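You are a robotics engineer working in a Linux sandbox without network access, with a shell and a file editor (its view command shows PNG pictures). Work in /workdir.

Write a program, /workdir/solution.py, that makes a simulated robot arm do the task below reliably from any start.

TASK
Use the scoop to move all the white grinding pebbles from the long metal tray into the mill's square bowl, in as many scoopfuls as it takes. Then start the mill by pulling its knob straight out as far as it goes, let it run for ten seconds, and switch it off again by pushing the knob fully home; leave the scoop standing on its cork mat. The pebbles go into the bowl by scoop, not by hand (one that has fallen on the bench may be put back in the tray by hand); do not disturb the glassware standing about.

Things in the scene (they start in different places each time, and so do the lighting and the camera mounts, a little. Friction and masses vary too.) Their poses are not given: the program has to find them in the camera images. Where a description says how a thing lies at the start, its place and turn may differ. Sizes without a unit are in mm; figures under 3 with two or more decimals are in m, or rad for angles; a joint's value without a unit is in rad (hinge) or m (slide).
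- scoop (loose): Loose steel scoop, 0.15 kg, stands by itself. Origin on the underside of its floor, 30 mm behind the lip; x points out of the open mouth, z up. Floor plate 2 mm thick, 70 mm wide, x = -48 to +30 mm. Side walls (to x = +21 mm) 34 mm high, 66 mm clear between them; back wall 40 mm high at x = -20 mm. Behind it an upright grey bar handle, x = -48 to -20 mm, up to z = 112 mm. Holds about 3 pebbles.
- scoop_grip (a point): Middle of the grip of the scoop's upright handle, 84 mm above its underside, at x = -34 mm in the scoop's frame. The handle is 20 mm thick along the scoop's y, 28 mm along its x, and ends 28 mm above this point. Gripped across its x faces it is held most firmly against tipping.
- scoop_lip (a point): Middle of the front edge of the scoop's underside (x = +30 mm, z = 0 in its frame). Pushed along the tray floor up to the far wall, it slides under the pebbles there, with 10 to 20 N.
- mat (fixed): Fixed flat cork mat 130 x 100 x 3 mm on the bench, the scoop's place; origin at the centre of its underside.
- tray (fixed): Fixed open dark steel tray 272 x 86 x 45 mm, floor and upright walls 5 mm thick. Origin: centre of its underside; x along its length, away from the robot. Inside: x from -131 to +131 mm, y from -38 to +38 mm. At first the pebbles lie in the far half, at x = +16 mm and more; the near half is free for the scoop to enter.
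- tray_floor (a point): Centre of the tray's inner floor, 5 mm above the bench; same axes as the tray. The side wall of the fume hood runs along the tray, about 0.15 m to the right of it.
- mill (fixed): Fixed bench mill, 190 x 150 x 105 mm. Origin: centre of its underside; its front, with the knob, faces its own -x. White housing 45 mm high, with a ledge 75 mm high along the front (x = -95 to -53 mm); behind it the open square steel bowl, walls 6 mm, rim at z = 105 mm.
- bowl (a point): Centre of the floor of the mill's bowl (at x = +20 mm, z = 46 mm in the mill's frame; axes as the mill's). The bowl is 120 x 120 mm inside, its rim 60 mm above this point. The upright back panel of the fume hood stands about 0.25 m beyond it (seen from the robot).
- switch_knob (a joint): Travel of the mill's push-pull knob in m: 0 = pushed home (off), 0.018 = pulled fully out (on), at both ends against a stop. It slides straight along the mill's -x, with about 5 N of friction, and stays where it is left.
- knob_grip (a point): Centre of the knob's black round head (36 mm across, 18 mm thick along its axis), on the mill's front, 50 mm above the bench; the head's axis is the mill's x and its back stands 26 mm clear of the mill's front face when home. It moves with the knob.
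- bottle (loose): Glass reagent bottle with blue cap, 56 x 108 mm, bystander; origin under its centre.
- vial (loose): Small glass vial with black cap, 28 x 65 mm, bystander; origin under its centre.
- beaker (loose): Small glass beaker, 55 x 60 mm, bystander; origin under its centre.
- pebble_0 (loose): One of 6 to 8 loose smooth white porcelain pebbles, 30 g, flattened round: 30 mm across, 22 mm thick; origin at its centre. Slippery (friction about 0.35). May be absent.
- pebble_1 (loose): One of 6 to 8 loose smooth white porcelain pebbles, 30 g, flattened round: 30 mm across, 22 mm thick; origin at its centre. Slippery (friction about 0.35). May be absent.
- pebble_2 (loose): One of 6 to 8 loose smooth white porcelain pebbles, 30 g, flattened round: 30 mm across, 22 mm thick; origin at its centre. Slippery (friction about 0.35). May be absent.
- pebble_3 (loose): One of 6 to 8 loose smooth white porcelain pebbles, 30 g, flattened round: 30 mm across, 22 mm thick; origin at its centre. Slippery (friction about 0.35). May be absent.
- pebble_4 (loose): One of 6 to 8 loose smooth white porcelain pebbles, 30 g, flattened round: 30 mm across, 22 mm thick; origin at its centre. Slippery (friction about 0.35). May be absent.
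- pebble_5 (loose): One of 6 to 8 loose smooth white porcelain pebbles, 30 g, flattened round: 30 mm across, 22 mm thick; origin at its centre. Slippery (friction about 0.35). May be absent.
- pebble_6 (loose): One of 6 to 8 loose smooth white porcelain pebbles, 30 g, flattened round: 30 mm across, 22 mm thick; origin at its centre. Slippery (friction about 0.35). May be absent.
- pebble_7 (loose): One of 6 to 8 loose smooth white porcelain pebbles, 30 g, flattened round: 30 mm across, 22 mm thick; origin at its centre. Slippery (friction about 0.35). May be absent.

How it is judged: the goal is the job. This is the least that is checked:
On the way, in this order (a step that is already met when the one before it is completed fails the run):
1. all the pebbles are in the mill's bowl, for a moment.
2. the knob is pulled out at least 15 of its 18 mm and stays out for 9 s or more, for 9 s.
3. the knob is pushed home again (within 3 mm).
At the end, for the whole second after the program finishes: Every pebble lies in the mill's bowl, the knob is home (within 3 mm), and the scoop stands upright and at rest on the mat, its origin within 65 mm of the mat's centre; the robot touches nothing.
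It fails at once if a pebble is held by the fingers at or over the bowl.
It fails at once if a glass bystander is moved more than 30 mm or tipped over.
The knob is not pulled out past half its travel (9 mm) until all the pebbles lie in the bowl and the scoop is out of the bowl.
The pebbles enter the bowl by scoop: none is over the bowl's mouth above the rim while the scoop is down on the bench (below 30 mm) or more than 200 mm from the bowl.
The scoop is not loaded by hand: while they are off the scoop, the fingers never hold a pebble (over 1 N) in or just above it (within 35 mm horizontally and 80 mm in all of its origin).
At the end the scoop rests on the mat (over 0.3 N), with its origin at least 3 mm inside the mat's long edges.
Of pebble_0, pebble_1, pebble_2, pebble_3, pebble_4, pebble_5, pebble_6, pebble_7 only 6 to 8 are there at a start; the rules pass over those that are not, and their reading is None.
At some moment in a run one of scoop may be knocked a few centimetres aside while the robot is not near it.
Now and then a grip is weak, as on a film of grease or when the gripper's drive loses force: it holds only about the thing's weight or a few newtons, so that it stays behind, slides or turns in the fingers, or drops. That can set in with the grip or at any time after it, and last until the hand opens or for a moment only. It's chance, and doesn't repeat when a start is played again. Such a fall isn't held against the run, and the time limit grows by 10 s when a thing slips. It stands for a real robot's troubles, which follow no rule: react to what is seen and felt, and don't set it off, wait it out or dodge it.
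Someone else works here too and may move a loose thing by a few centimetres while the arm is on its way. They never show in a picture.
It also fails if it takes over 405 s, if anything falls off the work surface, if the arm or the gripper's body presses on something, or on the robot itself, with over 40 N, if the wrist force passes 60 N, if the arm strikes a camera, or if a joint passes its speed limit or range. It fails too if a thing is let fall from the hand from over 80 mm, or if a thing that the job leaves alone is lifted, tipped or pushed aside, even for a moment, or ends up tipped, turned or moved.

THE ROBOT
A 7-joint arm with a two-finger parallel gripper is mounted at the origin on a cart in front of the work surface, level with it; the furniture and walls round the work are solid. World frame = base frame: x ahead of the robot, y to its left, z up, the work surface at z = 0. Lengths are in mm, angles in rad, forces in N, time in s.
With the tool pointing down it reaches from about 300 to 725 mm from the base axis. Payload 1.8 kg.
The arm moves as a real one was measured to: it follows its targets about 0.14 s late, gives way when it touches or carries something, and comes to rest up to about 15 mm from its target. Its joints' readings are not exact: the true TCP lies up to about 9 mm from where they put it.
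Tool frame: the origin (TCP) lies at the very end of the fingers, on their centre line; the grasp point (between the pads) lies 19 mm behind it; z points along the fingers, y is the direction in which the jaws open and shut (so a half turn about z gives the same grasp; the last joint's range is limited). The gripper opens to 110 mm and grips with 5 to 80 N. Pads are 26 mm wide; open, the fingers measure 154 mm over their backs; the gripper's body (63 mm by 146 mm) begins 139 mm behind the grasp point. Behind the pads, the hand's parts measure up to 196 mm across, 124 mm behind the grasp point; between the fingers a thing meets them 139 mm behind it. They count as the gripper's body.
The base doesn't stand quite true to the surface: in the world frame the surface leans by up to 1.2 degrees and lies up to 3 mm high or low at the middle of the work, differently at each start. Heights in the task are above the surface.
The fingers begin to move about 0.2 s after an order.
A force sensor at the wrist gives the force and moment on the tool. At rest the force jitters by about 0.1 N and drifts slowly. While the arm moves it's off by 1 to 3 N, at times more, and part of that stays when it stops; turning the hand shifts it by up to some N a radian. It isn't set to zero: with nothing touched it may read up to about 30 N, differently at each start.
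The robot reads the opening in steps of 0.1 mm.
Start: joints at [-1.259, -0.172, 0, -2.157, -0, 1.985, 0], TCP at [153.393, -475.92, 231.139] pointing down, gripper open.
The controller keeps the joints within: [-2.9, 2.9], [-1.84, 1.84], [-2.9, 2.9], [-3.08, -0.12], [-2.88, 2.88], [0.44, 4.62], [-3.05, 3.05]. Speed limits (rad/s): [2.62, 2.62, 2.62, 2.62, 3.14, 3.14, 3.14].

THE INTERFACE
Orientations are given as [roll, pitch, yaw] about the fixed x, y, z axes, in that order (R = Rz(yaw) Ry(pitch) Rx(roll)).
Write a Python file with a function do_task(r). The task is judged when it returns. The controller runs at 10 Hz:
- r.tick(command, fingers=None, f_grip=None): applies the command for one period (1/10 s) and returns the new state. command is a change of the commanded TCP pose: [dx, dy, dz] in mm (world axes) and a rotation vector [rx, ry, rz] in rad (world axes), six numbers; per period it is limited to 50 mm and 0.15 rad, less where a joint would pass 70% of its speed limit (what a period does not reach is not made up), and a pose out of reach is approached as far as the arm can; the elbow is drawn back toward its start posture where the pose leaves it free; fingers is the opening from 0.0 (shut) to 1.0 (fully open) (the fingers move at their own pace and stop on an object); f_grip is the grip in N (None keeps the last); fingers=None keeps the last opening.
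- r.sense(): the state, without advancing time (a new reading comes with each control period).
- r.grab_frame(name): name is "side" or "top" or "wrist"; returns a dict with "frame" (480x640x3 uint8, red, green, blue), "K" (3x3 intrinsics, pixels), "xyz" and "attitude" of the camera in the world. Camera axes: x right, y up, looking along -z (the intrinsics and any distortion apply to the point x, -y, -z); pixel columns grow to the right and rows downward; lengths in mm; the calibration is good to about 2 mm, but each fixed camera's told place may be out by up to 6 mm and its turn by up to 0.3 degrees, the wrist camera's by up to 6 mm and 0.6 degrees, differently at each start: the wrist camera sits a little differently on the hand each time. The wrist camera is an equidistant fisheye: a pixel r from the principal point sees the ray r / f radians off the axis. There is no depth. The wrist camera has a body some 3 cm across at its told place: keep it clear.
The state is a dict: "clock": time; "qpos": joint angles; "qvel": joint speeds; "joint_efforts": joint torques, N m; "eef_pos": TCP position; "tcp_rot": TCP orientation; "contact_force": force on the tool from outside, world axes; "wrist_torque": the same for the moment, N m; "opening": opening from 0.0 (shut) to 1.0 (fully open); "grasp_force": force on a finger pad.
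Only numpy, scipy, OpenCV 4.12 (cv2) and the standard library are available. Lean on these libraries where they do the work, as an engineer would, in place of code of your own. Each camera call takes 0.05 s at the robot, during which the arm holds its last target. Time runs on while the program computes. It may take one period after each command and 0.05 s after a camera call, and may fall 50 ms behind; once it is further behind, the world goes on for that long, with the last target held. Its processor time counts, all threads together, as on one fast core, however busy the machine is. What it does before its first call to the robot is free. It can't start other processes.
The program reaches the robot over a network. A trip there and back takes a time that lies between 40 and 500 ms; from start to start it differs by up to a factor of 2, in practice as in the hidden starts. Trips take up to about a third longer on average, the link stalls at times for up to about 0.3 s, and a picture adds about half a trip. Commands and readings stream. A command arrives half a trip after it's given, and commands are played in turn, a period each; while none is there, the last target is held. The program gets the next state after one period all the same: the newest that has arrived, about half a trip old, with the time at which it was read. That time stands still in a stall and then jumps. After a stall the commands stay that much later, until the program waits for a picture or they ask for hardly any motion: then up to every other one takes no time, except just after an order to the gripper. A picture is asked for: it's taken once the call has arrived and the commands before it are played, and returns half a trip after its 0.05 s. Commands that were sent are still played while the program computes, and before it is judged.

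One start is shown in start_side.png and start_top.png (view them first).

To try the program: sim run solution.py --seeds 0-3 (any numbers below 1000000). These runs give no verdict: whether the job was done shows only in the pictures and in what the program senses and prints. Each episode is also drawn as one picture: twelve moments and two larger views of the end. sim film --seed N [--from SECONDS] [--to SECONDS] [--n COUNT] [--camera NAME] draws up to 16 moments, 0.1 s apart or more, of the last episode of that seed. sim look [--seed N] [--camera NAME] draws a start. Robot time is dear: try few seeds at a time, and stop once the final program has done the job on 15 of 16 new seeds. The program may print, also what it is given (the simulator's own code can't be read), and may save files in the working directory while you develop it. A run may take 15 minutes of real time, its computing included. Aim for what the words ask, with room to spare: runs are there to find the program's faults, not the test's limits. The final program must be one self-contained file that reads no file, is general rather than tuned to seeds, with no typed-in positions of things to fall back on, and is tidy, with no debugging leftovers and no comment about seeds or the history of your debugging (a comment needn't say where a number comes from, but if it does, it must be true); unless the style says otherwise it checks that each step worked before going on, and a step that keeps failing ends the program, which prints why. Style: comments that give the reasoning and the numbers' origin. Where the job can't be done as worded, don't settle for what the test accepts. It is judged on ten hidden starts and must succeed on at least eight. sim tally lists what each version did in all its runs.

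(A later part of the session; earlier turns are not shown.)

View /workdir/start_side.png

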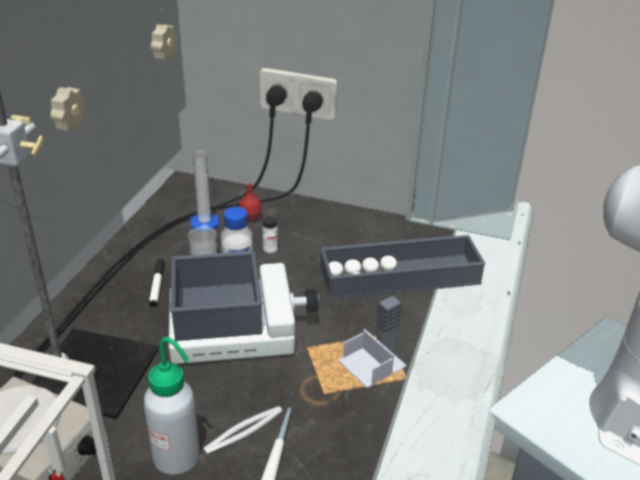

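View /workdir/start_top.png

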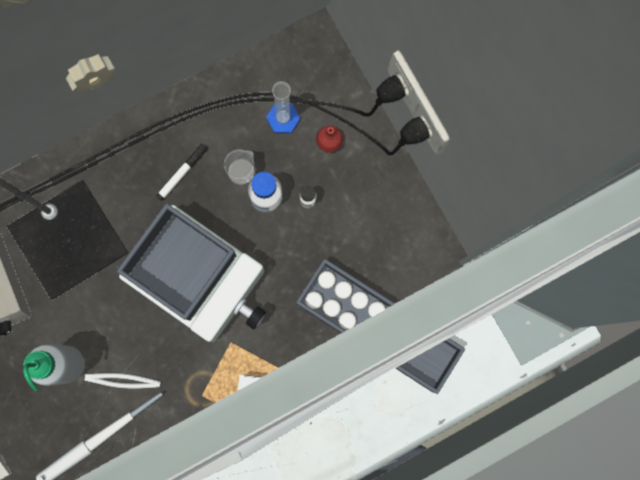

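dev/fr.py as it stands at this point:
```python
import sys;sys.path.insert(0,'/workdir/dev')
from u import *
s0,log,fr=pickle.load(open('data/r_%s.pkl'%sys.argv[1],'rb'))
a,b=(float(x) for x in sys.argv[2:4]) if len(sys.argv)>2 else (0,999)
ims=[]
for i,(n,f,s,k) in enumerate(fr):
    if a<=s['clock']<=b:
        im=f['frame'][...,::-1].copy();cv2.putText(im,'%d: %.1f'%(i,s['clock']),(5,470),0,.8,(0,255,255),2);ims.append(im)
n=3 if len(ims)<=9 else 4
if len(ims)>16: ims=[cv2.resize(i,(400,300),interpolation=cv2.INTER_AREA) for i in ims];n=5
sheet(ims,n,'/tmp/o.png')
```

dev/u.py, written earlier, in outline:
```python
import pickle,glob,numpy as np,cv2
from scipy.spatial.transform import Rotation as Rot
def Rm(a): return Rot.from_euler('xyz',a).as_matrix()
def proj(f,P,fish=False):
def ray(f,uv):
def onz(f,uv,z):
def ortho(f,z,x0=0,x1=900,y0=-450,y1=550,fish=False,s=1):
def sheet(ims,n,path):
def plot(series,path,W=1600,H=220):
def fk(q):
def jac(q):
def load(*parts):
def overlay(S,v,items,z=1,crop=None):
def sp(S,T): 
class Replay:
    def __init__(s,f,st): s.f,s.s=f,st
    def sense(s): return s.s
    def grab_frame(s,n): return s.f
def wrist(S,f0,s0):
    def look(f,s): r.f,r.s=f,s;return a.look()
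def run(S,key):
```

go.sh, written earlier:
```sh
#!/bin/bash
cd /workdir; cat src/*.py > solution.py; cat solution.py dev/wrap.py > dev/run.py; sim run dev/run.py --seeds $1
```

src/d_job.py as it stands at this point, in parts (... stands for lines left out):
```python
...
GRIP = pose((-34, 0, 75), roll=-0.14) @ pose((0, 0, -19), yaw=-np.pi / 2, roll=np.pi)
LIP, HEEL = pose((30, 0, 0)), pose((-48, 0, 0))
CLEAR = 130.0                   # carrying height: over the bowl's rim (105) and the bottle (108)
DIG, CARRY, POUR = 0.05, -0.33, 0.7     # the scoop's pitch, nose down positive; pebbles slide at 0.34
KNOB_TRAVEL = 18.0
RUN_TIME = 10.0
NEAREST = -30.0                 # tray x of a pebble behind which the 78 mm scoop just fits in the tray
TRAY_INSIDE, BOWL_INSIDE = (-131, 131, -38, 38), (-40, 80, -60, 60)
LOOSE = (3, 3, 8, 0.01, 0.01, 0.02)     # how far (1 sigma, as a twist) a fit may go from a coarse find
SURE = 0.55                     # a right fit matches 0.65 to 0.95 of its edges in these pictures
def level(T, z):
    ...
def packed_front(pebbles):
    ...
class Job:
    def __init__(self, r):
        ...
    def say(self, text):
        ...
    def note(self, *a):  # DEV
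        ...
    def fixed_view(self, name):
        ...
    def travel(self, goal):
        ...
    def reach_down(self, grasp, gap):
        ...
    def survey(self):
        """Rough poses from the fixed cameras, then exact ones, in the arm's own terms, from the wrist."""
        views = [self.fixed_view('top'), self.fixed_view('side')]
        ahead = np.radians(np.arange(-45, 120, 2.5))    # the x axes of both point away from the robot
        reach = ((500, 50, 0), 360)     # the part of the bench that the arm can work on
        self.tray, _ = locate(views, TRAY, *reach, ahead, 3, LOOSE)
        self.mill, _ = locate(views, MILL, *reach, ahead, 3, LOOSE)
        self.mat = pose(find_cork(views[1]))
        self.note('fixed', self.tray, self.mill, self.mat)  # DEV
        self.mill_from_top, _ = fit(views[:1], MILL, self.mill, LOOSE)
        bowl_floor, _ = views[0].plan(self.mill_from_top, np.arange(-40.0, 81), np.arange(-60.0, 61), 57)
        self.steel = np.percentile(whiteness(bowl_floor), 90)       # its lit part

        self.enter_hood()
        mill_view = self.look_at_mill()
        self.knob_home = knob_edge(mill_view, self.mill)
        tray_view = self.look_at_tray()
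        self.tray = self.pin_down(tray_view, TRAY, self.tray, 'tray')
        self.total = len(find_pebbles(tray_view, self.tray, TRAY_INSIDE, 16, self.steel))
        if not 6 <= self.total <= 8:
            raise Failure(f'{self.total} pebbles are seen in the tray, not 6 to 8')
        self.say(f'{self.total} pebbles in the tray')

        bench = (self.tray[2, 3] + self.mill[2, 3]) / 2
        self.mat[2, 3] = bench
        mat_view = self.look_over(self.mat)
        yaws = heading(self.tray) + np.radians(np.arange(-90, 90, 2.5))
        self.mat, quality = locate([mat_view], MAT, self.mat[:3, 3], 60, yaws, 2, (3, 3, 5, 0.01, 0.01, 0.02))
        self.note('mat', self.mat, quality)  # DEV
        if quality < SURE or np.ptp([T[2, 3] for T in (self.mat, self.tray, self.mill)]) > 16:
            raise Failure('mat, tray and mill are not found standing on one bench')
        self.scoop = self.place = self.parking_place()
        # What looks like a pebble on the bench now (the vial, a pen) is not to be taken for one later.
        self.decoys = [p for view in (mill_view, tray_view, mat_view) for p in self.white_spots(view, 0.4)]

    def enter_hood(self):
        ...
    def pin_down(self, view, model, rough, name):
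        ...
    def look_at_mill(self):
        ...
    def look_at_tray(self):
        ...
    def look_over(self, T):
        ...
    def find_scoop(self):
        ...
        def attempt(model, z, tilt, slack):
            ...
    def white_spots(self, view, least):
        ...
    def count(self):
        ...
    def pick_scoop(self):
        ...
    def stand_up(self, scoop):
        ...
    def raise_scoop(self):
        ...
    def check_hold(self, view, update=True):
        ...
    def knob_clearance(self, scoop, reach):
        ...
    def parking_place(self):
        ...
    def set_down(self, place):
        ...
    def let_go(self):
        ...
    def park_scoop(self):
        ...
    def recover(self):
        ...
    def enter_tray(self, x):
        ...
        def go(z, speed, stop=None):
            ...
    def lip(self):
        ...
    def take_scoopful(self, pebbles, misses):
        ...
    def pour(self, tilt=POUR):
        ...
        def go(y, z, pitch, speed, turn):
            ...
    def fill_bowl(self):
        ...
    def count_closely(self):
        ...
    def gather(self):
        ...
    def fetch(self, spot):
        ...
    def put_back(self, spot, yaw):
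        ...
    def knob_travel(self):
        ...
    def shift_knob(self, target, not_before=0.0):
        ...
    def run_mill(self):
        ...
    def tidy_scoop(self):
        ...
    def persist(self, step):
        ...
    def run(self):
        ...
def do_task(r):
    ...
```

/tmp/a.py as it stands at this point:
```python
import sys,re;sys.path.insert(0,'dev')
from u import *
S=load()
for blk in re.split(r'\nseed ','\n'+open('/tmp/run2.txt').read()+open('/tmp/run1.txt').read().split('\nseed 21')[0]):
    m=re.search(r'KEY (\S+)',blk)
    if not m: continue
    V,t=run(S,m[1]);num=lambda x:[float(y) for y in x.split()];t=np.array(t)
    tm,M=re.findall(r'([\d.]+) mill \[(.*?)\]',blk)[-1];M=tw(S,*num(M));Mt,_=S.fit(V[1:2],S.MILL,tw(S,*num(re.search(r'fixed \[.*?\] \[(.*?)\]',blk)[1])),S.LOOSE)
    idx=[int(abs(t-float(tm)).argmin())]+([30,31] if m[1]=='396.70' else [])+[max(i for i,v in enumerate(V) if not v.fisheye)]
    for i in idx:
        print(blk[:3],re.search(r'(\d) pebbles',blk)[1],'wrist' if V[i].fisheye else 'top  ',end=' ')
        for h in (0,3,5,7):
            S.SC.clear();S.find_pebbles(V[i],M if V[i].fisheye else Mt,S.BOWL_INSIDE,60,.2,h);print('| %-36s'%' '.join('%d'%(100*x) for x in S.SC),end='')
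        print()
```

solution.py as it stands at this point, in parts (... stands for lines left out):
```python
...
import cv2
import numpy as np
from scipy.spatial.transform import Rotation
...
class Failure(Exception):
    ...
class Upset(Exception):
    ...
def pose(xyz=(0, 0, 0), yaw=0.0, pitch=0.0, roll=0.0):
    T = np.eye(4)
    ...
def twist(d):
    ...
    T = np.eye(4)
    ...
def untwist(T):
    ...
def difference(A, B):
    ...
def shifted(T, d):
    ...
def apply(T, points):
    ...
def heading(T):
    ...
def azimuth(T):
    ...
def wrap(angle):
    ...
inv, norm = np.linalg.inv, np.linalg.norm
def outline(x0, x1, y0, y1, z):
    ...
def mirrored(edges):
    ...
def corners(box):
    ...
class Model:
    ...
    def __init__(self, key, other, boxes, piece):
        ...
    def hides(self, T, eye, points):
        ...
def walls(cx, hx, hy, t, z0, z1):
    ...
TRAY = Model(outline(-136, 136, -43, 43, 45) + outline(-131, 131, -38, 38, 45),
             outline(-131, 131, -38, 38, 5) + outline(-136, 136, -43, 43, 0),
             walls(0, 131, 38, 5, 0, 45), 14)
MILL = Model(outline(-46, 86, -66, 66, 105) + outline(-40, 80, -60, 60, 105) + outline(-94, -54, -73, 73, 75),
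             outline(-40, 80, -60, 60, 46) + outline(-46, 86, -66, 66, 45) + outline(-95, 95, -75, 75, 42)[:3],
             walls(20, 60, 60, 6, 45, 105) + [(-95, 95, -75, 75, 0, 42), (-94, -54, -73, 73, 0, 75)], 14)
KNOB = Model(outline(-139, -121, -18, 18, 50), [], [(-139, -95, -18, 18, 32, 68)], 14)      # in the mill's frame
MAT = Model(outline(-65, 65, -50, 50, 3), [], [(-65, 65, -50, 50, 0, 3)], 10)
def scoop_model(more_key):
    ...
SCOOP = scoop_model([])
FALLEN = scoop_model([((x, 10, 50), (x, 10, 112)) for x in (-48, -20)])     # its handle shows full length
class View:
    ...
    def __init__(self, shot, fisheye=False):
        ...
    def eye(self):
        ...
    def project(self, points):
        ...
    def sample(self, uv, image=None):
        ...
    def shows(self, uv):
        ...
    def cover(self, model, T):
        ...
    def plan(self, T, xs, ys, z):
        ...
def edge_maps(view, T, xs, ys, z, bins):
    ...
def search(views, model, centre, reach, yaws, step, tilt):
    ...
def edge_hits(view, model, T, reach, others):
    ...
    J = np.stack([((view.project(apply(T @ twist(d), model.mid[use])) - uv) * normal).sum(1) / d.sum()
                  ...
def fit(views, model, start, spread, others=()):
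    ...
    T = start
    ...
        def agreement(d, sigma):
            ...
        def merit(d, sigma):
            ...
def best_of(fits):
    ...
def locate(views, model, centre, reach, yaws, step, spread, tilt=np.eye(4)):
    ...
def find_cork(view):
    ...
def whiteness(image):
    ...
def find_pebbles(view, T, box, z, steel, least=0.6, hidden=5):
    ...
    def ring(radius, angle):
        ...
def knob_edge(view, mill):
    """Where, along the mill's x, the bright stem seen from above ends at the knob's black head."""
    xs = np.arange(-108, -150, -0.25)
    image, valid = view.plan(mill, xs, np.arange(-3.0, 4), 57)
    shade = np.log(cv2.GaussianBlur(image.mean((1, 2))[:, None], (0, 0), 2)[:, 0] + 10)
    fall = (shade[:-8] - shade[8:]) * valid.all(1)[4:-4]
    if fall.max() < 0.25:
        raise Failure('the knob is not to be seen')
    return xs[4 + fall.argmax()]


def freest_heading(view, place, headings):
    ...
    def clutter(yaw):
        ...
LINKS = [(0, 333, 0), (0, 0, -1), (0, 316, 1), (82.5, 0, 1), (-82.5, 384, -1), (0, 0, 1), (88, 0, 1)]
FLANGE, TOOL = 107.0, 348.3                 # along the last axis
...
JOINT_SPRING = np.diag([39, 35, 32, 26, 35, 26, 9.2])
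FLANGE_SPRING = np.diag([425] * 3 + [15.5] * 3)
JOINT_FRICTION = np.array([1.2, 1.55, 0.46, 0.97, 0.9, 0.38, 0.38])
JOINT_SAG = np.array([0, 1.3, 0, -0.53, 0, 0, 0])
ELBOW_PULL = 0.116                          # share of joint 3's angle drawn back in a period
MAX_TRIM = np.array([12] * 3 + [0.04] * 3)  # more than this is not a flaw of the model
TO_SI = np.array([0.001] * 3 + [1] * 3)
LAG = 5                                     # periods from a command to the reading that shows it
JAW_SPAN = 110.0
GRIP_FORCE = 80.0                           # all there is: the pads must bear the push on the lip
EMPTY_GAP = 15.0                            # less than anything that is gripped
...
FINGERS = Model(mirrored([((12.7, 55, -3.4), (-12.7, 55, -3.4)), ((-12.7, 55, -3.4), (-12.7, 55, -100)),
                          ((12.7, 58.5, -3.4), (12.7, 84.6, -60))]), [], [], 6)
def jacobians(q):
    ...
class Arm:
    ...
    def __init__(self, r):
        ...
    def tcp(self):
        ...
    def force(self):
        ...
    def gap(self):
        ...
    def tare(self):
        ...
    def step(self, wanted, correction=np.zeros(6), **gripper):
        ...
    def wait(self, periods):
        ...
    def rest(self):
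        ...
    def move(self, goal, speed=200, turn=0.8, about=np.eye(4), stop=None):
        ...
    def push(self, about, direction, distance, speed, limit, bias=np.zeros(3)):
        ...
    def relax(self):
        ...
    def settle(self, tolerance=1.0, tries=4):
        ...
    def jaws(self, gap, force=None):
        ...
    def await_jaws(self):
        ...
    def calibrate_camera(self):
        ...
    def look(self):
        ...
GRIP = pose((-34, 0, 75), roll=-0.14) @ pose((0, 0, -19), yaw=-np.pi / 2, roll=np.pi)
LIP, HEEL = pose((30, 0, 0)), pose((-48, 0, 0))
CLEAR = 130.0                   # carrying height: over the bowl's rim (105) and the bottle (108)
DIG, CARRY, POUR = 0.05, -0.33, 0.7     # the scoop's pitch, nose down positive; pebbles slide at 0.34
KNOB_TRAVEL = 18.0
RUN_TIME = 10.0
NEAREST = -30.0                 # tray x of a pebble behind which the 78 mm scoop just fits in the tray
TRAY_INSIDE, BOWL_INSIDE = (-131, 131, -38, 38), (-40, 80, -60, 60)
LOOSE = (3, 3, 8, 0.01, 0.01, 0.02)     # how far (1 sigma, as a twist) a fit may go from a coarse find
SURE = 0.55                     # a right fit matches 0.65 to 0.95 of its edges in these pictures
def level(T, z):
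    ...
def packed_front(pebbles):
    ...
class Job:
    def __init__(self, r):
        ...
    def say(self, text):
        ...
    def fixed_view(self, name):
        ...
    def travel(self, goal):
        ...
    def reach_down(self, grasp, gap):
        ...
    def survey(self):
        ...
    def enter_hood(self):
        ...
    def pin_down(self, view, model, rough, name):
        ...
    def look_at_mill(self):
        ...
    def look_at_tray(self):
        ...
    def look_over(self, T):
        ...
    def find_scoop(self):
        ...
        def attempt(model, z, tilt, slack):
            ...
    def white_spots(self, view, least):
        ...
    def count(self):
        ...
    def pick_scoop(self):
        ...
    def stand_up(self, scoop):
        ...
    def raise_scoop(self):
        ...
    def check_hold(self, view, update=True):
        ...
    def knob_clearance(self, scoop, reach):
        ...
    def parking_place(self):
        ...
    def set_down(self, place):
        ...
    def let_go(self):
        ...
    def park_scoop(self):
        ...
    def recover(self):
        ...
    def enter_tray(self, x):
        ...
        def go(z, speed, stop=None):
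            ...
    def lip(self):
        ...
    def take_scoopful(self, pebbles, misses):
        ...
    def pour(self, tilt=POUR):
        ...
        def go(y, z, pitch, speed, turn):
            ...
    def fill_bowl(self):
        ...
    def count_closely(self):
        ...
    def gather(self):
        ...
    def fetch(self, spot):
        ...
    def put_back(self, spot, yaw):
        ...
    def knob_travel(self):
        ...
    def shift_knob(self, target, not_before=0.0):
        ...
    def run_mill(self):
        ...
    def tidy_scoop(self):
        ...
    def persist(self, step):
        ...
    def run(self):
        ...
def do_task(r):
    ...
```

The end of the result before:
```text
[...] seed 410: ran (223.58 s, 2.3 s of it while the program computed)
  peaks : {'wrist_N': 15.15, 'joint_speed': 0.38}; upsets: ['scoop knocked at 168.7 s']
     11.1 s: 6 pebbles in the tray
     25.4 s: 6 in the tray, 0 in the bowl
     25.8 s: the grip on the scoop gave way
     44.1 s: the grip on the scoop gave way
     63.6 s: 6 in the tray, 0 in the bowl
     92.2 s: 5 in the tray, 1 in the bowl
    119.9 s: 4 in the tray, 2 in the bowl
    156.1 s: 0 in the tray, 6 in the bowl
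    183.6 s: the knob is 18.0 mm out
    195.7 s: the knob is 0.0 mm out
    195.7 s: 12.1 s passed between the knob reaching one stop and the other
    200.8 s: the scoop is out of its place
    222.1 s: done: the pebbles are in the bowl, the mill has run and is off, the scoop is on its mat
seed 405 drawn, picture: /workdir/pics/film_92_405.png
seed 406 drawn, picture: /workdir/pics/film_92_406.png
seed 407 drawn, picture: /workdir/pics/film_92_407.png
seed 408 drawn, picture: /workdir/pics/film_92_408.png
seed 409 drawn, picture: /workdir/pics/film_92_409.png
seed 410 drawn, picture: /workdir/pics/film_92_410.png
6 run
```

```bash
cd /workdir; dev/go.sh 405 | tee /tmp/k.txt | cut -c1-200; K=$(grep KEY /tmp/k.txt | awk '{print $2}'); python3 dev/fr.py $K
```

View /tmp/o.png

```text
seed 405: ran (9.78 s, 0.88 s of it while the program computed)
  peaks (forces smoothed over 0.04 s; joint_speed as a share of its limit): {'wrist_N': 1.01, 'joint_speed': 0.49}
  printed:
          0.0 fixed [421.1  27.7 -10.1  -0.8  -0.7  55.8] [529.7 360.4 -10.5   0.2   0.4 -31.7] [338.9 226.    0.    0.    0.    0. ]
          8.3 mill [530.  368.9   6.9   0.8  -0.4 -31.6] 0.68
    stopped: the knob is not to be seen
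    KEY 358.87
seed 405 drawn, picture: /workdir/pics/film_93_405.png
1 run
```

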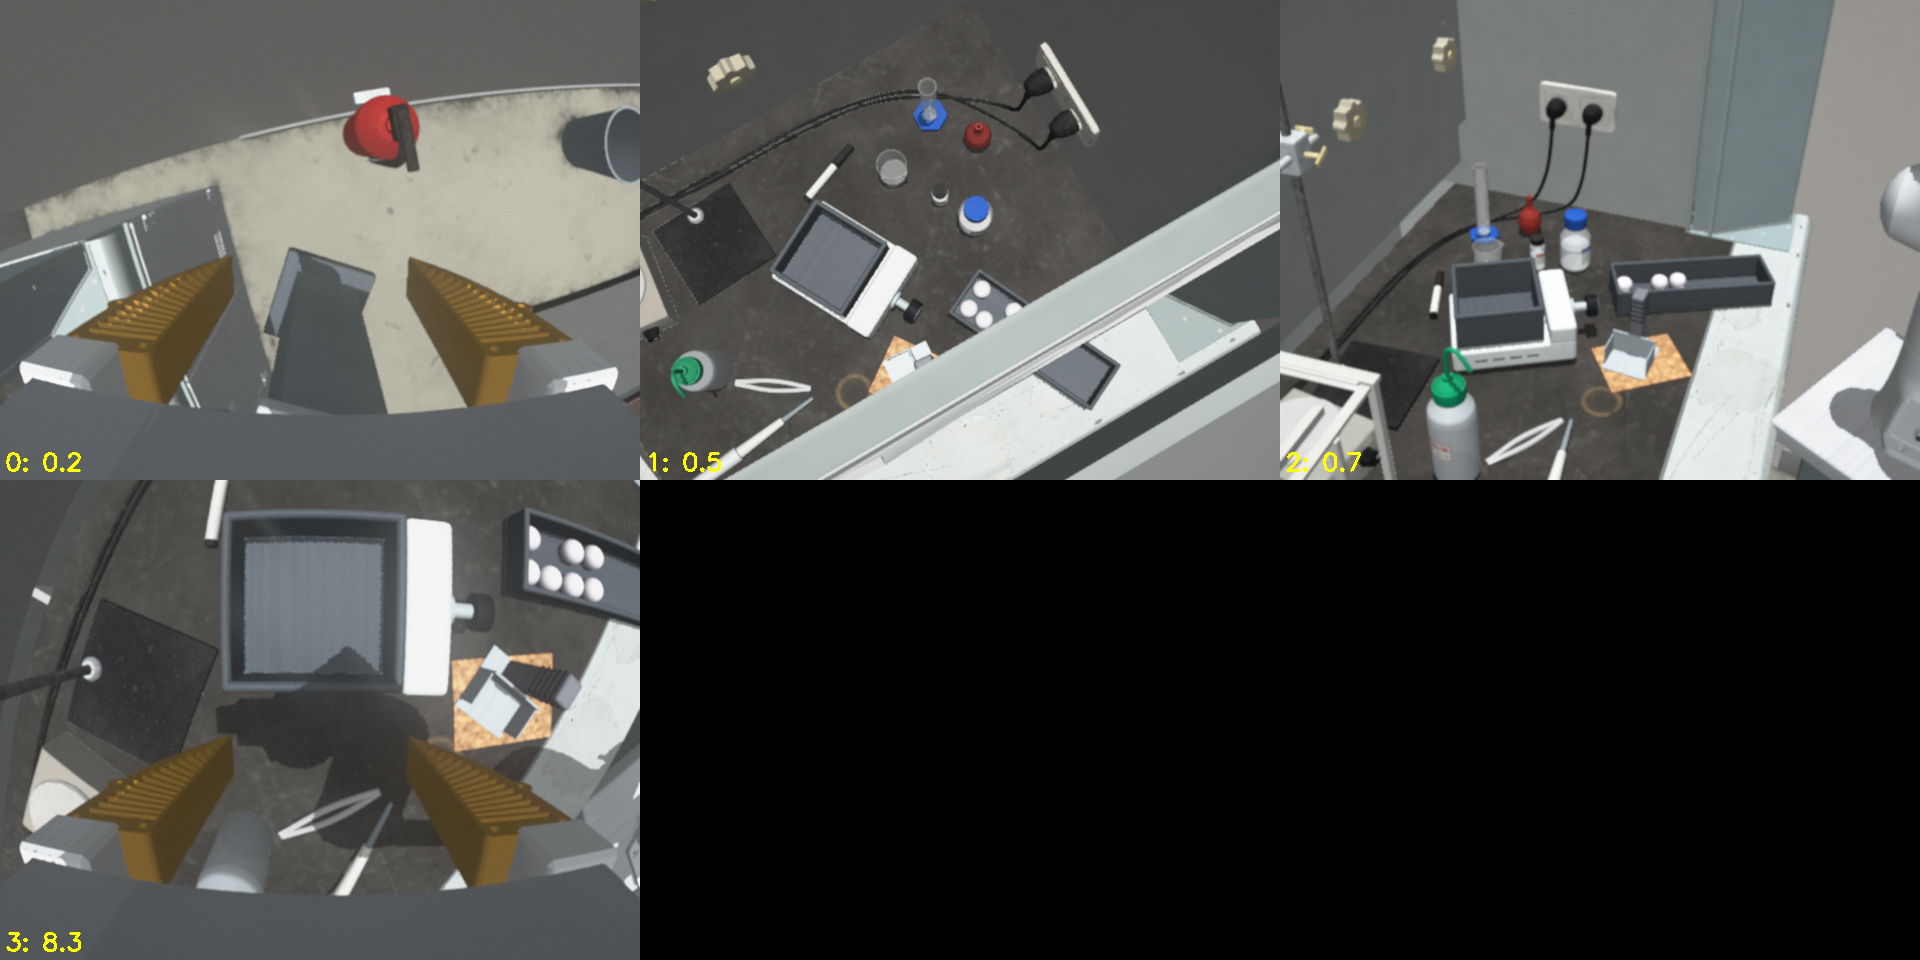

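```bash
cd /workdir; cat > dev/qt.py <<'E'
import sys,time;sys.path.insert(0,'dev')
from u import *
S=load();pose=S.pose;sets={}
for p in glob.glob('data/p0_*'):
    d=pickle.load(open(p,'rb'));sets[p[8:]]=[S.View(d['top']),S.View(d['side'])]
for p in glob.glob('data/r_[0-9]*'):
    if p[7:] not in sets:
        fr=pickle.load(open(p,'rb'))[2];sets[p[7:]]=[S.View(fr[1][1]),S.View(fr[2][1])]
ahead=np.radians(np.arange(-45,120,2.5))
for k,V in sets.items():
    t0=time.time();row=[]
    for model in (S.MILL,S.TRAY):
      for z in (-8,0,8):
        T,q=S.locate(V,model,(500,50,z),360,ahead,3,S.LOOSE);row.append('%4.0f,%4.0f,%3.0f,%3.0f %.2f'%(*T[:3,3],np.degrees(S.heading(T)),q))
    M,q=S.locate(V,S.MILL,(500,50,0),360,ahead,3,S.LOOSE);alts=[]
    for a in range(4):
        A=M@pose((20,0,0),a*np.pi/2)@pose((-20,0,0));T,q=S.fit(V,S.MILL,A,S.LOOSE)
        im,_=V[0].plan(T,np.arange(-90.,-58),np.arange(-65.,65),75);alts.append('%.2f/%3.0f'%(q,im.mean()))
    print(k[:6],' | '.join(row),'||',*alts)
E
python3 dev/qt.py
```

```text
423.78  540, 340, -4, 48 0.70 |  540, 340, -4, 48 0.70 |  540, 340, -4, 48 0.71 |  505,  28, -4, 54 0.58 |  505,  28, -4, 54 0.58 |  505,  29, -3, 54 0.57 || 0.70/243 0.67/ 79 0.63/ 83 0.64/ 77
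179922  531, 350,  2, 50 0.83 |  531, 350,  3, 50 0.83 |  530, 351,  3, 50 0.84 |  443,  72, -1, 58 0.66 |  443,  72, -1, 58 0.66 |  443,  72, -1, 58 0.67 || 0.84/233 0.73/ 71 0.71/ 67 0.71/ 74
439.79  527, 343, -8, 47 0.65 |  526, 344, -8, 47 0.64 |  526, 372, -8,-43 0.60 |  447, -37, -3, 40 0.60 |  447, -37, -3, 39 0.60 |  450, -31, -1, 41 0.53 || 0.64/208 0.62/ 80 0.60/ 80 0.61/ 72
377.98  504, 359, -2, 48 0.84 |  504, 359, -2, 48 0.84 |  504, 359, -3, 48 0.83 |  508,  68,  1, 47 0.63 |  507,  68,  1, 47 0.63 |  505,  71,  4, 47 0.63 || 0.83/238 0.78/ 71 0.74/ 63 0.71/ 74
393.72  515, 335,  8, 51 0.76 |  515, 335,  8, 51 0.76 |  515, 335,  8, 51 0.76 |  288, 248,-17,120 0.45 |  514,  16,  7, 54 0.53 |  509,  20, 11, 53 0.58 || 0.76/235 0.67/ 72 0.67/ 66 0.63/ 72
179922  508, 340, -1, 47 0.73 |  508, 340, -1, 47 0.73 |  508, 340, -1, 47 0.72 |  530,  68, -6, 52 0.66 |  530,  68, -6, 52 0.65 |  530,  68, -6, 52 0.66 || 0.73/243 0.70/ 60 0.69/ 71 0.67/ 77
429.40  508, 335, -4, 55 0.85 |  508, 335, -4, 55 0.85 |  508, 335, -4, 55 0.85 |  498,  32, -3, 51 0.61 |  498,  32, -3, 51 0.61 |  498,  32, -3, 51 0.61 || 0.85/234 0.74/ 70 0.72/ 67 0.71/ 75
399.05  522, 352, -1, 47 0.84 |  522, 352, -1, 47 0.84 |  522, 352, -1, 47 0.84 |  426,  16,  2, 53 0.63 |  426,  17,  3, 53 0.63 |  425,  17,  3, 53 0.63 || 0.84/242 0.74/ 68 0.73/ 71 0.72/ 74
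419.85  518, 337,  6, 51 0.71 |  518, 337,  6, 51 0.71 |  520, 340,  6, 51 0.72 |  491, -16,  3, 53 0.57 |  493, -14,  4, 53 0.58 |  493, -13,  4, 53 0.58 || 0.71/231 0.67/ 77 0.63/ 68 0.64/ 77
403.72  524, 354,  2, 49 0.75 |  523, 354,  2, 49 0.75 |  523, 354,  2, 49 0.75 |  460, -16, -5, 58 0.67 |  460, -16, -4, 58 0.67 |  460, -16, -5, 58 0.67 || 0.76/241 0.70/ 73 0.66/ 68 0.65/ 76
179922  524, 336, -7, 46 0.67 |  524, 337, -7, 46 0.67 |  525, 336, -7, 46 0.67 |  518,  45,-14, 62 0.65 |  515,  51, -9, 62 0.59 |  519,  49, -6, 63 0.62 || 0.67/245 0.62/ 75 0.62/ 78 0.60/ 78
179922  494, 331,  1, 54 0.71 |  494, 331,  1, 54 0.71 |  494, 331,  1, 54 0.70 |  543, 105,  0, 53 0.71 |  543, 105,  0, 53 0.70 |  543, 105,  0, 53 0.70 || 0.71/247 0.67/ 75 0.66/ 72 0.65/ 77
400.56  503, 349,  4, 57 0.78 |  503, 349,  4, 57 0.78 |  503, 349,  4, 57 0.78 |  551,  22,  5, 49 0.65 |  551,  23,  7, 48 0.65 |  551,  23,  6, 49 0.65 || 0.78/226 0.70/ 71 0.70/ 65 0.68/ 75
371.79  530, 358,  2, 46 0.75 |  530, 359,  2, 46 0.75 |  530, 358,  3, 47 0.76 |  502,  39, -0, 63 0.58 |  502,  39,  0, 63 0.58 |  497,  43,  4, 63 0.54 || 0.76/237 0.65/ 72 0.65/ 72 0.63/ 66
399.59  531, 338, -8, 46 0.67 |  531, 338, -8, 46 0.68 |  531, 338, -8, 46 0.68 |  526,  25,-10, 59 0.59 |  522,  31, -5, 59 0.57 |  522,  32, -4, 59 0.57 || 0.68/239 0.64/ 79 0.62/ 78 0.63/ 78
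363.07  512, 353,  0, 47 0.81 |  512, 353,  0, 47 0.81 |  511, 353,  0, 47 0.81 |  471,  -4, -2, 53 0.65 |  471,  -4, -2, 53 0.65 |  471,  -4, -2, 53 0.65 || 0.81/247 0.73/ 73 0.73/ 71 0.71/ 77
179922  510, 355,  5, 59 0.71 |  509, 356,  6, 59 0.71 |  509, 356,  6, 59 0.72 |  562, 104,  5, 68 0.68 |  562, 104,  5, 68 0.68 |  562, 104,  5, 68 0.68 || 0.72/240 0.65/ 74 0.64/ 71 0.62/ 73
385.80  525, 333, -5, 50 0.69 |  525, 333, -5, 50 0.69 |  520, 337, -1, 50 0.61 |  528,  47,-11, 53 0.57 |  526,  48, -2, 53 0.54 |  518,  55, -1, 53 0.51 || 0.70/240 0.68/ 69 0.63/ 71 0.62/ 68
388.93  528, 345, -4, 47 0.79 |  528, 345, -4, 47 0.79 |  528, 345, -4, 47 0.79 |  457,  22, -0, 53 0.60 |  457,  22, -0, 53 0.60 |  457,  22,  0, 53 0.61 || 0.80/184 0.75/ 59 0.75/ 67 0.74/ 73
414.08  503, 353, -9, 48 0.72 |  503, 353, -9, 49 0.72 |  503, 353, -9, 48 0.72 |  442, -45, -3, 49 0.63 |  440, -47, -3, 49 0.62 |  442, -45, -3, 49 0.63 || 0.72/245 0.69/ 74 0.66/ 69 0.65/ 77
405.26  502, 335,  3, 54 0.65 |  501, 335,  3, 54 0.64 |  501, 335,  3, 54 0.64 |  466, -62,  4, 52 0.51 |  461, -57,  8, 52 0.53 |  461, -57,  8, 52 0.54 || 0.64/240 0.61/ 76 0.60/ 56 0.59/ 70
408.46  531, 348, -7, 57 0.69 |  531, 349, -7, 57 0.70 |  542, 341, -7, 57 0.68 |  484, -59,-11, 40 0.54 |  482, -57, -9, 41 0.52 |  471, -43,  2, 43 0.45 || 0.70/234 0.62/ 92 0.60/ 68 0.61/ 76
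378.94  529, 346,  3, 58 0.83 |  529, 346,  3, 58 0.83 |  529, 346,  3, 58 0.83 |  517,  48,  5, 60 0.64 |  517,  48,  5, 60 0.65 |  517,  48,  6, 60 0.64 || 0.83/243 0.72/ 74 0.72/ 71 0.73/ 77
431.84  534, 349, -2, 49 0.71 |  534, 349, -2, 50 0.71 |  533, 349, -2, 50 0.71 |  458, -31, -2, 35 0.62 |  458, -30, -2, 35 0.62 |  457, -30, -2, 35 0.63 || 0.71/233 0.67/ 78 0.65/ 76 0.64/ 78
396.70  499, 345, 16, 53 0.75 |  499, 345, 16, 53 0.74 |  499, 345, 16, 53 0.74 |  462, -26,  1, 48 0.51 |  458, -14,  9, 48 0.61 |  458, -14, 10, 48 0.61 || 0.76/231 0.65/ 81 0.65/ 73 0.59/ 82
406.50  525, 334, 12, 51 0.74 |  525, 334, 12, 51 0.74 |  525, 334, 12, 51 0.74 |  449, -45,  4, 46 0.53 |  452, -46,  7, 45 0.53 |  449, -44,  5, 46 0.55 || 0.74/244 0.63/ 80 0.62/ 79 0.64/ 80
380.99  514, 360,  5, 47 0.84 |  514, 360,  5, 47 0.84 |  514, 360,  5, 47 0.84 |  569,  62,  3, 61 0.68 |  569,  62,  3, 61 0.68 |  569,  62,  3, 61 0.69 || 0.84/241 0.76/ 76 0.75/ 69 0.71/ 77
382.13  488, 341,  5, 46 0.66 |  488, 341,  5, 46 0.66 |  488, 341,  4, 46 0.66 |  540,  41,  0, 56 0.42 |  532,  54, 11, 56 0.55 |  533,  55, 12, 56 0.55 || 0.67/223 0.62/ 76 0.61/ 71 0.56/ 78
390.50  522, 352, -3, 46 0.72 |  522, 352, -2, 46 0.72 |  522, 352, -2, 46 0.72 |  501,  13, -9, 53 0.54 |  496,  17, -7, 53 0.57 |  496,  17, -5, 53 0.55 || 0.72/228 0.65/ 78 0.64/ 72 0.62/ 78
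179922  533, 345,  1, 47 0.81 |  533, 345,  1, 47 0.82 |  533, 345,  1, 47 0.82 |  434,  24,  4, 44 0.66 |  434,  24,  4, 44 0.67 |  434,  24,  4, 44 0.67 || 0.82/233 0.71/ 72 0.69/ 77 0.67/ 74
418.82  493, 328,  2, 51 0.71 |  493, 328,  2, 51 0.71 |  493, 328,  2, 51 0.71 |  465, -26,  3, 58 0.57 |  465, -26,  3, 58 0.58 |  465, -26,  3, 58 0.58 || 0.72/216 0.66/ 75 0.66/ 73 0.65/ 65
438.24  510, 355,  6, 59 0.71 |  509, 356,  6, 59 0.72 |  509, 356,  6, 59 0.72 |  562, 104,  5, 68 0.68 |  562, 104,  5, 68 0.68 |  562, 104,  5, 68 0.68 || 0.72/240 0.65/ 74 0.64/ 71 0.62/ 73
358.87  537, 332,-12, 58 0.70 |  530, 360,-10,-32 0.66 |  530, 360,-10,-32 0.66 |  418,  23,-10, 56 0.59 |  421,  28,-10, 56 0.56 |  405,  48, 10, 56 0.43 || 0.65/ 75 0.70/241 0.66/ 72 0.64/ 69
410.58  506, 336, -5, 50 0.74 |  506, 336, -5, 50 0.74 |  505, 336, -5, 50 0.74 |  477,  -1, -3, 55 0.58 |  477,  -1, -3, 55 0.58 |  477,  -1, -2, 54 0.57 || 0.74/233 0.67/ 70 0.66/ 71 0.66/ 73
423.16  512, 342, -6, 56 0.72 |  512, 342, -6, 56 0.72 |  512, 342, -6, 56 0.71 |  539,  53,-10, 65 0.66 |  533,  58, -4, 64 0.63 |  533,  58, -4, 64 0.63 || 0.71/246 0.67/ 73 0.67/ 69 0.68/ 75
422.41  489, 350, -4, 55 0.69 |  489, 350, -4, 55 0.69 |  489, 350, -4, 55 0.69 |  512,  67, -5, 57 0.62 |  511,  67, -5, 57 0.62 |  512,  67, -4, 57 0.61 || 0.69/232 0.66/ 77 0.65/ 68 0.61/ 78
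383.53  532, 339,-10, 50 0.65 |  531, 338,  2, 50 0.72 |  531, 338,  2, 50 0.71 |  514,  11,  3, 55 0.62 |  514,  11,  3, 55 0.61 |  514,  12,  3, 55 0.60 || 0.72/241 0.64/ 78 0.58/ 72 0.56/ 59
396.61  495, 352,  2, 50 0.75 |  495, 352,  2, 50 0.75 |  495, 352,  2, 50 0.75 |  462,  28,  1, 55 0.63 |  462,  28,  1, 55 0.63 |  461,  29,  1, 55 0.63 || 0.75/227 0.70/ 77 0.67/ 71 0.66/ 79
416.03  524, 336, -7, 46 0.67 |  524, 337, -7, 46 0.66 |  525, 336, -7, 46 0.67 |  518,  45,-14, 62 0.66 |  514,  51, -9, 62 0.59 |  519,  49, -6, 63 0.62 || 0.66/245 0.62/ 75 0.61/ 78 0.59/ 78
437.88  510, 343, -8, 50 0.72 |  510, 343, -7, 50 0.72 |  510, 343, -7, 50 0.72 |  532,  62, -9, 54 0.63 |  532,  62, -8, 54 0.63 |  520,  76,  6, 54 0.51 || 0.72/234 0.65/ 74 0.65/ 60 0.64/ 65
358.55  535, 325, -3, 53 0.69 |  535, 325, -3, 53 0.69 |  535, 325, -3, 53 0.69 |  514,   8, -4, 51 0.59 |  514,   8, -4, 51 0.59 |  494,  18, 11, 50 0.47 || 0.69/202 0.65/ 70 0.61/ 75 0.62/ 57
361.70  502, 346,  2, 54 0.64 |  496, 337,  2, 54 0.64 |  502, 346,  2, 55 0.64 |  533,  96,  4, 49 0.59 |  533,  97,  4, 49 0.59 |  533,  97,  4, 49 0.59 || 0.64/239 0.59/ 75 0.58/ 63 0.55/ 60
```

```bash
cd /workdir; python3 - <<'E'
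p='src/d_job.py'; s=open(p).read()
old=s[s.index("        reach = ((500, 50, 0), 360)"):s.index("        self.mat = pose(find_cork")]
s=s.replace(old,'''        # Search all of the bench that the arm can work on; camera errors put it up to 15 mm high or low.
        (self.tray, _), (mill, _) = (best_of(locate(views, model, (500, 50, z), 360, ahead, 3, LOOSE)
                                             for z in (-8, 0, 8)) for model in (TRAY, MILL))
        # The square bowl fits nearly as well a quarter turn round: the white ledge tells which is the front.
        mill = max((mill @ pose((20, 0, 0), k * np.pi / 2) @ pose((-20, 0, 0)) for k in range(4)),
                   key=lambda T: views[0].plan(T, np.arange(-90.0, -58), np.arange(-65.0, 65), 75)[0].mean())
        self.mill, _ = fit(views, MILL, mill, LOOSE)
''')
open(p,'w').write(s)
E
cat > dev/kn.py <<'E'
import sys,re;sys.path.insert(0,'dev')
from u import *
S=load();seen=set()
txt=''.join(open(p).read() for p in sys.argv[1:])
for blk in re.split(r'\nseed ','\n'+txt):
    m=re.search(r'KEY (\S+)',blk)
    if not m or m[1] in seen: continue
    seen.add(m[1]);V,t=run(S,m[1]);num=lambda x:[float(y) for y in x.split()]
    M=tw(S,*num(re.findall(r' mill \[(.*?)\]',blk)[-1]));out=[]
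    for v in V[3:]:
        if not v.fisheye: continue
        p=S.apply(S.inv(M),v.tcp[:3,3])
        if abs(p[1])<8 and (abs(p-(-88,0,165)).max()<15 or abs(p-(-140,0,38)).max()<22):
            xs=np.arange(-108,-150,-.25);im,ok=v.plan(M,xs,np.arange(-3.,4),57)
            sh=np.log(cv2.GaussianBlur(im.mean((1,2))[:,None],(0,0),2)[:,0]+10);f=(sh[:-8]-sh[8:])*ok.all(1)[4:-4];i=f.argmax();g=f.copy();g[max(i-14,0):i+14]=0
            out.append('%.1f:%.2f/%.2f'%(xs[4+i],f[i],g.max()))
    print(blk[:3],*out)
E
python3 dev/kn.py /tmp/f3[0-4].txt /tmp/run3.txt /tmp/run2.txt /tmp/run1.txt /tmp/v4.txt /tmp/h.txt
cat > dev/qt2.py <<'E'
import sys,time;sys.path.insert(0,'dev')
from u import *
S=load();sets={}
for p in glob.glob('data/p0_*'):
    d=pickle.load(open(p,'rb'));sets[p[8:]]=d
for p in glob.glob('data/r_[0-9]*'):
    if p[7:] not in sets:
        fr=pickle.load(open(p,'rb'))[2];sets[p[7:]]=dict(top=fr[1][1],side=fr[2][1])
class Stop(Exception): pass
for k,d in sets.items():
    j=S.Job.__new__(S.Job);j.fixed_view=lambda n:S.View(d[n]);j.note=lambda *a:0
    def e(): raise Stop
    j.enter_hood=e;t0=time.time()
    try: j.survey()
    except Stop: print(k[:6],sp(S,j.tray),sp(S,j.mill),j.mat[:2,3].round(),round(float(j.steel)),round(time.time()-t0,1))
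E
python3 dev/qt2.py
```

```text
30: -122.0:0.87/0.29 -122.0:0.81/0.35 -122.0:0.82/0.35 -140.5:1.05/0.29 -140.5:1.04/0.30 -122.5:1.06/0.32
31: -122.5:1.10/0.04 -122.0:1.07/0.03 -122.2:1.06/0.05 -140.0:0.90/0.12 -140.0:0.90/0.12 -122.0:0.92/0.11
32: -122.5:0.80/0.05 -122.2:0.74/0.04 -122.2:0.80/0.08 -140.2:1.08/0.03 -140.2:1.09/0.07 -122.2:1.07/0.07
33: -121.8:0.90/0.21 -121.8:0.90/0.21 -140.5:1.20/0.21 -140.5:1.20/0.21 -122.2:1.21/0.20
34: -122.5:1.02/0.08 -122.2:1.06/0.08 -122.2:1.12/0.09
21: -122.2:0.95/0.07 -122.2:0.95/0.07 -140.8:1.02/0.08 -140.8:1.01/0.07 -122.8:0.99/0.07
24: -122.0:0.77/0.14 -122.0:0.79/0.14 -121.8:0.77/0.15 -140.2:1.21/0.07 -140.2:1.23/0.08 -122.2:1.23/0.13
27: -121.8:0.98/0.09 -121.8:1.02/0.08 -121.8:1.00/0.10 -139.8:0.97/0.03 -139.8:1.00/0.03 -121.8:1.01/0.07
28: -122.2:0.99/0.03 -122.0:1.00/0.01 -122.0:0.99/0.03 -140.5:1.05/0.08 -140.5:1.02/0.07 -122.5:0.99/0.10
23: -122.0:0.84/0.07 -122.0:0.81/0.05 -139.8:1.06/0.09 -139.8:1.07/0.09 -121.8:1.04/0.10
26: -122.2:0.90/0.04 -122.2:0.85/0.04 -122.5:0.82/0.06 -140.0:1.06/0.01 -140.0:1.04/0.02 -122.0:1.04/0.03
20: -121.0:0.46/0.23 -120.8:0.46/0.22 -120.8:0.46/0.23 -139.0:0.75/0.34 -139.0:0.75/0.34 -120.8:0.62/0.25
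22: -122.5:0.85/0.12 -122.2:0.77/0.14 -122.5:0.78/0.17 -140.8:0.99/0.33 -140.8:1.00/0.33 -122.8:1.04/0.33
25: -122.5:1.00/0.08 -122.2:0.87/0.07 -122.2:0.85/0.07 -140.5:1.11/0.08 -140.5:1.13/0.07 -122.5:1.18/0.11
206 -120.5:0.38/0.05 -120.2:0.37/0.07 -120.2:0.37/0.07 -121.5:0.67/0.10 -121.5:0.67/0.10 -139.8:0.71/0.14 -139.8:0.72/0.14 -121.5:0.64/0.10
303 -122.2:0.81/0.04
202 -122.5:1.06/0.05 -122.5:0.95/0.07
423.78 (504.6 28.0 -3.7 | 1.5 -0.3 54.4) (539.7 340.2 -4.1 | 1.4 -0.4 48.0) [390. 165.] 106 2.1
179922 (443.0 72.3 -0.8 | 0.4 -0.6 57.7) (530.7 351.0 2.6 | 1.0 -1.4 49.9) [343. 276.] 99 2.1
439.79 (447.2 -36.6 -2.9 | 0.1 1.2 39.5) (526.1 343.3 -8.4 | 0.8 0.6 47.2) [403. 117.] 95 2.1
377.98 (504.5 71.0 4.4 | -1.2 0.1 47.3) (504.0 359.3 -2.5 | -0.2 -0.6 48.4) [394. 216.] 85 2.0
393.72 (509.4 20.0 11.2 | -0.2 0.3 53.0) (514.7 335.1 7.9 | -0.2 0.4 50.8) [395. 165.] 91 2.1
179922 (530.2 68.1 -6.3 | -0.2 -0.5 52.3) (508.6 340.7 -1.1 | 0.3 -1.0 46.9) [392. 167.] 95 2.1
429.40 (497.9 31.7 -3.1 | 0.2 0.4 51.2) (507.8 334.6 -4.4 | 0.5 -0.0 55.2) [377. 154.] 97 2.1
399.05 (425.6 16.4 2.3 | -0.4 0.8 53.3) (521.8 352.3 -1.3 | 0.2 -0.2 47.0) [386. 195.] 88 2.2
419.85 (492.9 -13.6 3.8 | 0.3 0.1 52.6) (520.2 340.5 6.1 | 0.8 0.0 51.3) [386. 248.] 92 2.2
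403.72 (459.6 -15.8 -4.7 | 0.0 -0.5 58.1) (523.8 354.2 2.1 | 0.3 -1.3 49.2) [402. 201.] 92 2.1
179922 (517.8 44.8 -14.1 | -0.2 -0.0 62.5) (524.7 336.7 -7.4 | 0.3 -0.7 46.0) [386. 168.] 107 2.1
179922 (543.2 104.9 0.1 | -0.9 -0.5 53.3) (494.1 331.2 0.9 | -0.7 -1.4 54.3) [397. 141.] 93 2.1
400.56 (551.4 22.0 4.9 | -0.8 0.3 48.7) (503.1 348.7 4.4 | 0.5 -0.2 56.9) [420. 133.] 105 2.2
371.79 (501.8 39.0 -0.1 | -0.6 -0.4 63.0) (530.0 358.7 2.3 | 0.1 -0.5 46.5) [387. 184.] 76 2.1
399.59 (526.3 25.4 -9.9 | 0.4 0.3 59.4) (531.0 338.3 -8.1 | 0.5 0.1 46.3) [344. 257.] 115 2.0
363.07 (471.0 -4.1 -2.5 | -0.7 -0.5 52.7) (512.1 353.3 0.2 | -0.4 -1.4 47.0) [401. 153.] 100 2.1
179922 (561.5 104.4 5.2 | 0.3 0.2 67.9) (508.7 355.8 6.2 | 1.1 -0.1 59.3) [406. 114.] 97 2.1
385.80 (528.1 47.2 -10.8 | 0.2 -1.1 53.2) (525.1 333.9 -5.0 | 0.4 -1.1 50.5) [315. 274.] 93 2.1
388.93 (457.2 21.7 0.0 | -0.6 0.4 53.1) (527.7 344.3 -4.0 | -0.8 0.4 47.3) [401. 209.] 84 2.0
414.08 (441.8 -44.8 -2.7 | -0.5 0.1 48.7) (502.8 352.9 -8.8 | -0.3 0.0 48.5) [424. 180.] 109 2.1
405.26 (460.8 -57.4 8.4 | -0.2 0.2 52.4) (501.7 335.1 3.6 | -0.8 -0.2 53.4) [416. 144.] 107 2.1
408.46 (483.8 -58.8 -10.5 | 1.3 0.6 40.3) (530.8 348.6 -6.9 | 1.1 0.2 56.9) [407. 186.] 85 2.2
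378.94 (517.2 47.8 5.4 | -0.7 -0.3 60.0) (528.8 345.7 3.1 | -0.5 -0.5 58.4) [350. 247.] 93 2.1
431.84 (457.5 -30.3 -1.5 | 1.2 -0.1 35.3) (533.3 349.4 -1.6 | 1.0 0.0 49.5) [397. 225.] 95 2.1
396.70 (458.0 -14.5 9.4 | 0.1 0.1 48.4) (499.9 345.7 16.3 | 0.2 -1.4 52.9) [382. 138.] 88 2.1
406.50 (449.5 -43.6 5.1 | 0.2 -0.5 46.1) (524.9 334.2 12.4 | 0.5 -0.1 50.9) [416. 209.] 110 2.0
380.99 (569.2 62.2 3.5 | -0.3 -1.0 60.6) (514.2 360.0 4.8 | 0.1 -1.5 46.8) [411. 152.] 99 2.1
382.13 (532.5 54.2 11.2 | -0.3 -0.2 55.7) (487.6 341.1 4.5 | 0.1 0.3 46.3) [373. 167.] 94 2.1
390.50 (495.7 16.5 -7.4 | 1.4 -0.1 52.8) (522.1 352.8 -2.7 | 0.8 -1.0 46.5) [377. 193.] 99 2.1
179922 (434.2 24.3 4.2 | 0.5 0.6 43.8) (533.1 345.3 0.6 | 0.9 0.3 46.9) [386. 200.] 94 2.0
418.82 (464.8 -25.9 3.1 | 0.3 0.1 57.6) (492.7 327.9 2.0 | 0.8 1.1 51.3) [438. 182.] 86 2.0
438.24 (561.7 104.3 5.0 | 0.1 0.2 67.9) (508.8 355.8 6.2 | 1.0 -0.1 59.3) [406. 114.] 97 2.0
358.87 (418.0 22.8 -10.1 | -1.0 -0.3 55.8) (537.4 332.4 -12.3 | -0.4 -0.1 58.4) [339. 226.] 90 2.0
410.58 (477.0 -1.1 -2.6 | -0.2 0.7 54.5) (505.5 336.1 -4.7 | 0.2 0.1 49.6) [381. 143.] 93 2.0
423.16 (539.0 53.4 -9.9 | -0.5 -0.9 64.6) (512.4 342.4 -5.8 | 0.8 -1.0 56.1) [383. 165.] 90 2.0
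422.41 (511.7 66.7 -5.0 | -0.4 0.1 56.6) (489.2 349.7 -3.6 | 0.7 0.2 55.0) [383. 158.] 113 2.0
383.53 (514.2 11.4 3.0 | 0.0 -0.4 55.0) (531.7 338.4 2.2 | -0.4 -1.1 50.4) [390. 127.] 98 2.0
396.61 (461.4 28.5 1.0 | -0.0 -0.4 55.0) (495.3 352.0 2.4 | 0.3 -0.7 50.5) [395. 164.] 83 2.0
416.03 (517.7 44.8 -14.0 | -0.2 -0.1 62.5) (524.8 336.8 -7.4 | 0.3 -0.7 46.0) [386. 168.] 107 2.0
437.88 (532.4 62.2 -8.5 | -0.6 0.7 53.9) (510.3 343.5 -7.5 | 0.9 -0.3 49.6) [396. 192.] 85 2.0
358.55 (514.0 7.9 -3.8 | -0.1 -0.7 50.6) (535.1 324.8 -2.8 | -0.0 -0.7 52.7) [433. 140.] 90 1.9
361.70 (532.8 96.4 4.2 | -0.4 0.1 49.4) (495.9 336.8 1.6 | -0.7 -0.7 54.5) [389. 153.] 84 1.9
```

```bash
cd /workdir; sed -i 's/    if fall.max() < 0.25:/    if fall.max() < 0.18:                   # half the weakest seen, with the stem in shade/' src/b_vision.py; cat src/*.py | grep -v "# DEV" > solution.py; python3 -m pyflakes solution.py; awk 'length>118' solution.py; md5sum solution.py; sim run solution.py --seeds 405,500-504 > /tmp/y1.txt 2>&1; grep -v -e printed  /tmp/y1.txt | sed 's/(forces.*limit)//'
```

```text
9cb1b3ba67e51e998b8eec4c7af4ab25  solution.py
seed 405: ran (181.56 s, 3.42 s of it while the program computed)
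  peaks : {'wrist_N': 15.3, 'joint_speed': 0.42}; upsets: ['scoop knocked at 127.2 s']
     12.6 s: 7 pebbles in the tray
     28.6 s: 7 in the tray, 0 in the bowl
     60.1 s: 6 in the tray, 1 in the bowl
     87.9 s: 4 in the tray, 3 in the bowl
    115.6 s: 0 in the tray, 7 in the bowl
    141.5 s: the knob is 18.0 mm out
    153.4 s: the knob is 0.0 mm out
    153.4 s: 11.8 s passed between the knob reaching one stop and the other
    159.0 s: the scoop is out of its place
    180.1 s: done: the pebbles are in the bowl, the mill has run and is off, the scoop is on its mat
seed 500: ran (164.11 s, 3.2 s of it while the program computed)
  peaks : {'wrist_N': 16.01, 'joint_speed': 0.37}
     12.8 s: 8 pebbles in the tray
     29.3 s: 8 in the tray, 0 in the bowl
     61.1 s: 6 in the tray, 2 in the bowl
     90.0 s: 2 in the tray, 6 in the bowl
    118.5 s: 0 in the tray, 8 in the bowl
    145.1 s: the knob is 18.0 mm out
    157.0 s: the knob is -0.2 mm out
    157.0 s: 11.8 s passed between the knob reaching one stop and the other
    162.6 s: done: the pebbles are in the bowl, the mill has run and is off, the scoop is on its mat
seed 501: ran (178.69 s, 3.9 s of it while the program computed)
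  peaks : {'wrist_N': 15.36, 'joint_speed': 0.37}; upsets: ['scoop knocked at 122.9 s']
     12.9 s: 6 pebbles in the tray
     23.5 s: the grip on the scoop gave way
     35.3 s: the grip on the scoop gave way
     51.8 s: 6 in the tray, 0 in the bowl
     83.1 s: 4 in the tray, 2 in the bowl
    111.2 s: 0 in the tray, 6 in the bowl
    138.0 s: the knob is 18.2 mm out
    149.8 s: the knob is 0.0 mm out
    149.8 s: 11.8 s passed between the knob reaching one stop and the other
    155.3 s: the scoop is out of its place
    177.2 s: done: the pebbles are in the bowl, the mill has run and is off, the scoop is on its mat
seed 502: ran (204.29 s, 3.8 s of it while the program computed)
  peaks : {'wrist_N': 15.76, 'joint_speed': 0.4}; upsets: ['scoop knocked at 149.4 s']
     12.8 s: 8 pebbles in the tray
     24.5 s: the grip on the scoop gave way
     36.4 s: the grip on the scoop gave way
     52.1 s: 8 in the tray, 0 in the bowl
     82.0 s: 5 in the tray, 3 in the bowl
    109.1 s: 4 in the tray, 4 in the bowl
    136.8 s: 0 in the tray, 8 in the bowl
    163.9 s: the knob is 18.0 mm out
    175.8 s: the knob is -0.2 mm out
    175.8 s: 12.0 s passed between the knob reaching one stop and the other
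    181.2 s: the scoop is out of its place
    202.8 s: done: the pebbles are in the bowl, the mill has run and is off, the scoop is on its mat
seed 503: ran (127.64 s, 3.13 s of it while the program computed)
  peaks : {'wrist_N': 15.64, 'joint_speed': 0.4}; upsets: ['scoop knocked at 8.3 s']
     12.9 s: 8 pebbles in the tray
     26.5 s: 8 in the tray, 0 in the bowl
     54.4 s: 4 in the tray, 4 in the bowl
     81.8 s: 0 in the tray, 8 in the bowl
    107.3 s: the knob is 18.2 mm out
    120.9 s: the knob is 0.2 mm out
    120.9 s: 11.9 s passed between the knob reaching one stop and the other
    126.1 s: done: the pebbles are in the bowl, the mill has run and is off, the scoop is on its mat
seed 504: ran (147.05 s, 3.5 s of it while the program computed)
  peaks : {'wrist_N': 15.3, 'joint_speed': 0.4}; upsets: ['scoop knocked at 94.7 s']
     12.8 s: 6 pebbles in the tray
     27.7 s: 6 in the tray, 0 in the bowl
     55.9 s: 2 in the tray, 4 in the bowl
     83.2 s: 0 in the tray, 6 in the bowl
    108.6 s: the knob is 18.2 mm out
    120.6 s: the knob is 0.2 mm out
    120.6 s: 11.9 s passed between the knob reaching one stop and the other
    125.6 s: the scoop is out of its place
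    145.5 s: done: the pebbles are in the bowl, the mill has run and is off, the scoop is on its mat
seed 405 drawn, picture: /workdir/pics/film_99_405.png
seed 500 drawn, picture: /workdir/pics/film_99_500.png
seed 501 drawn, picture: /workdir/pics/film_99_501.png
seed 502 drawn, picture: /workdir/pics/film_99_502.png
seed 503 drawn, picture: /workdir/pics/film_99_503.png
seed 504 drawn, picture: /workdir/pics/film_99_504.png
6 run
```

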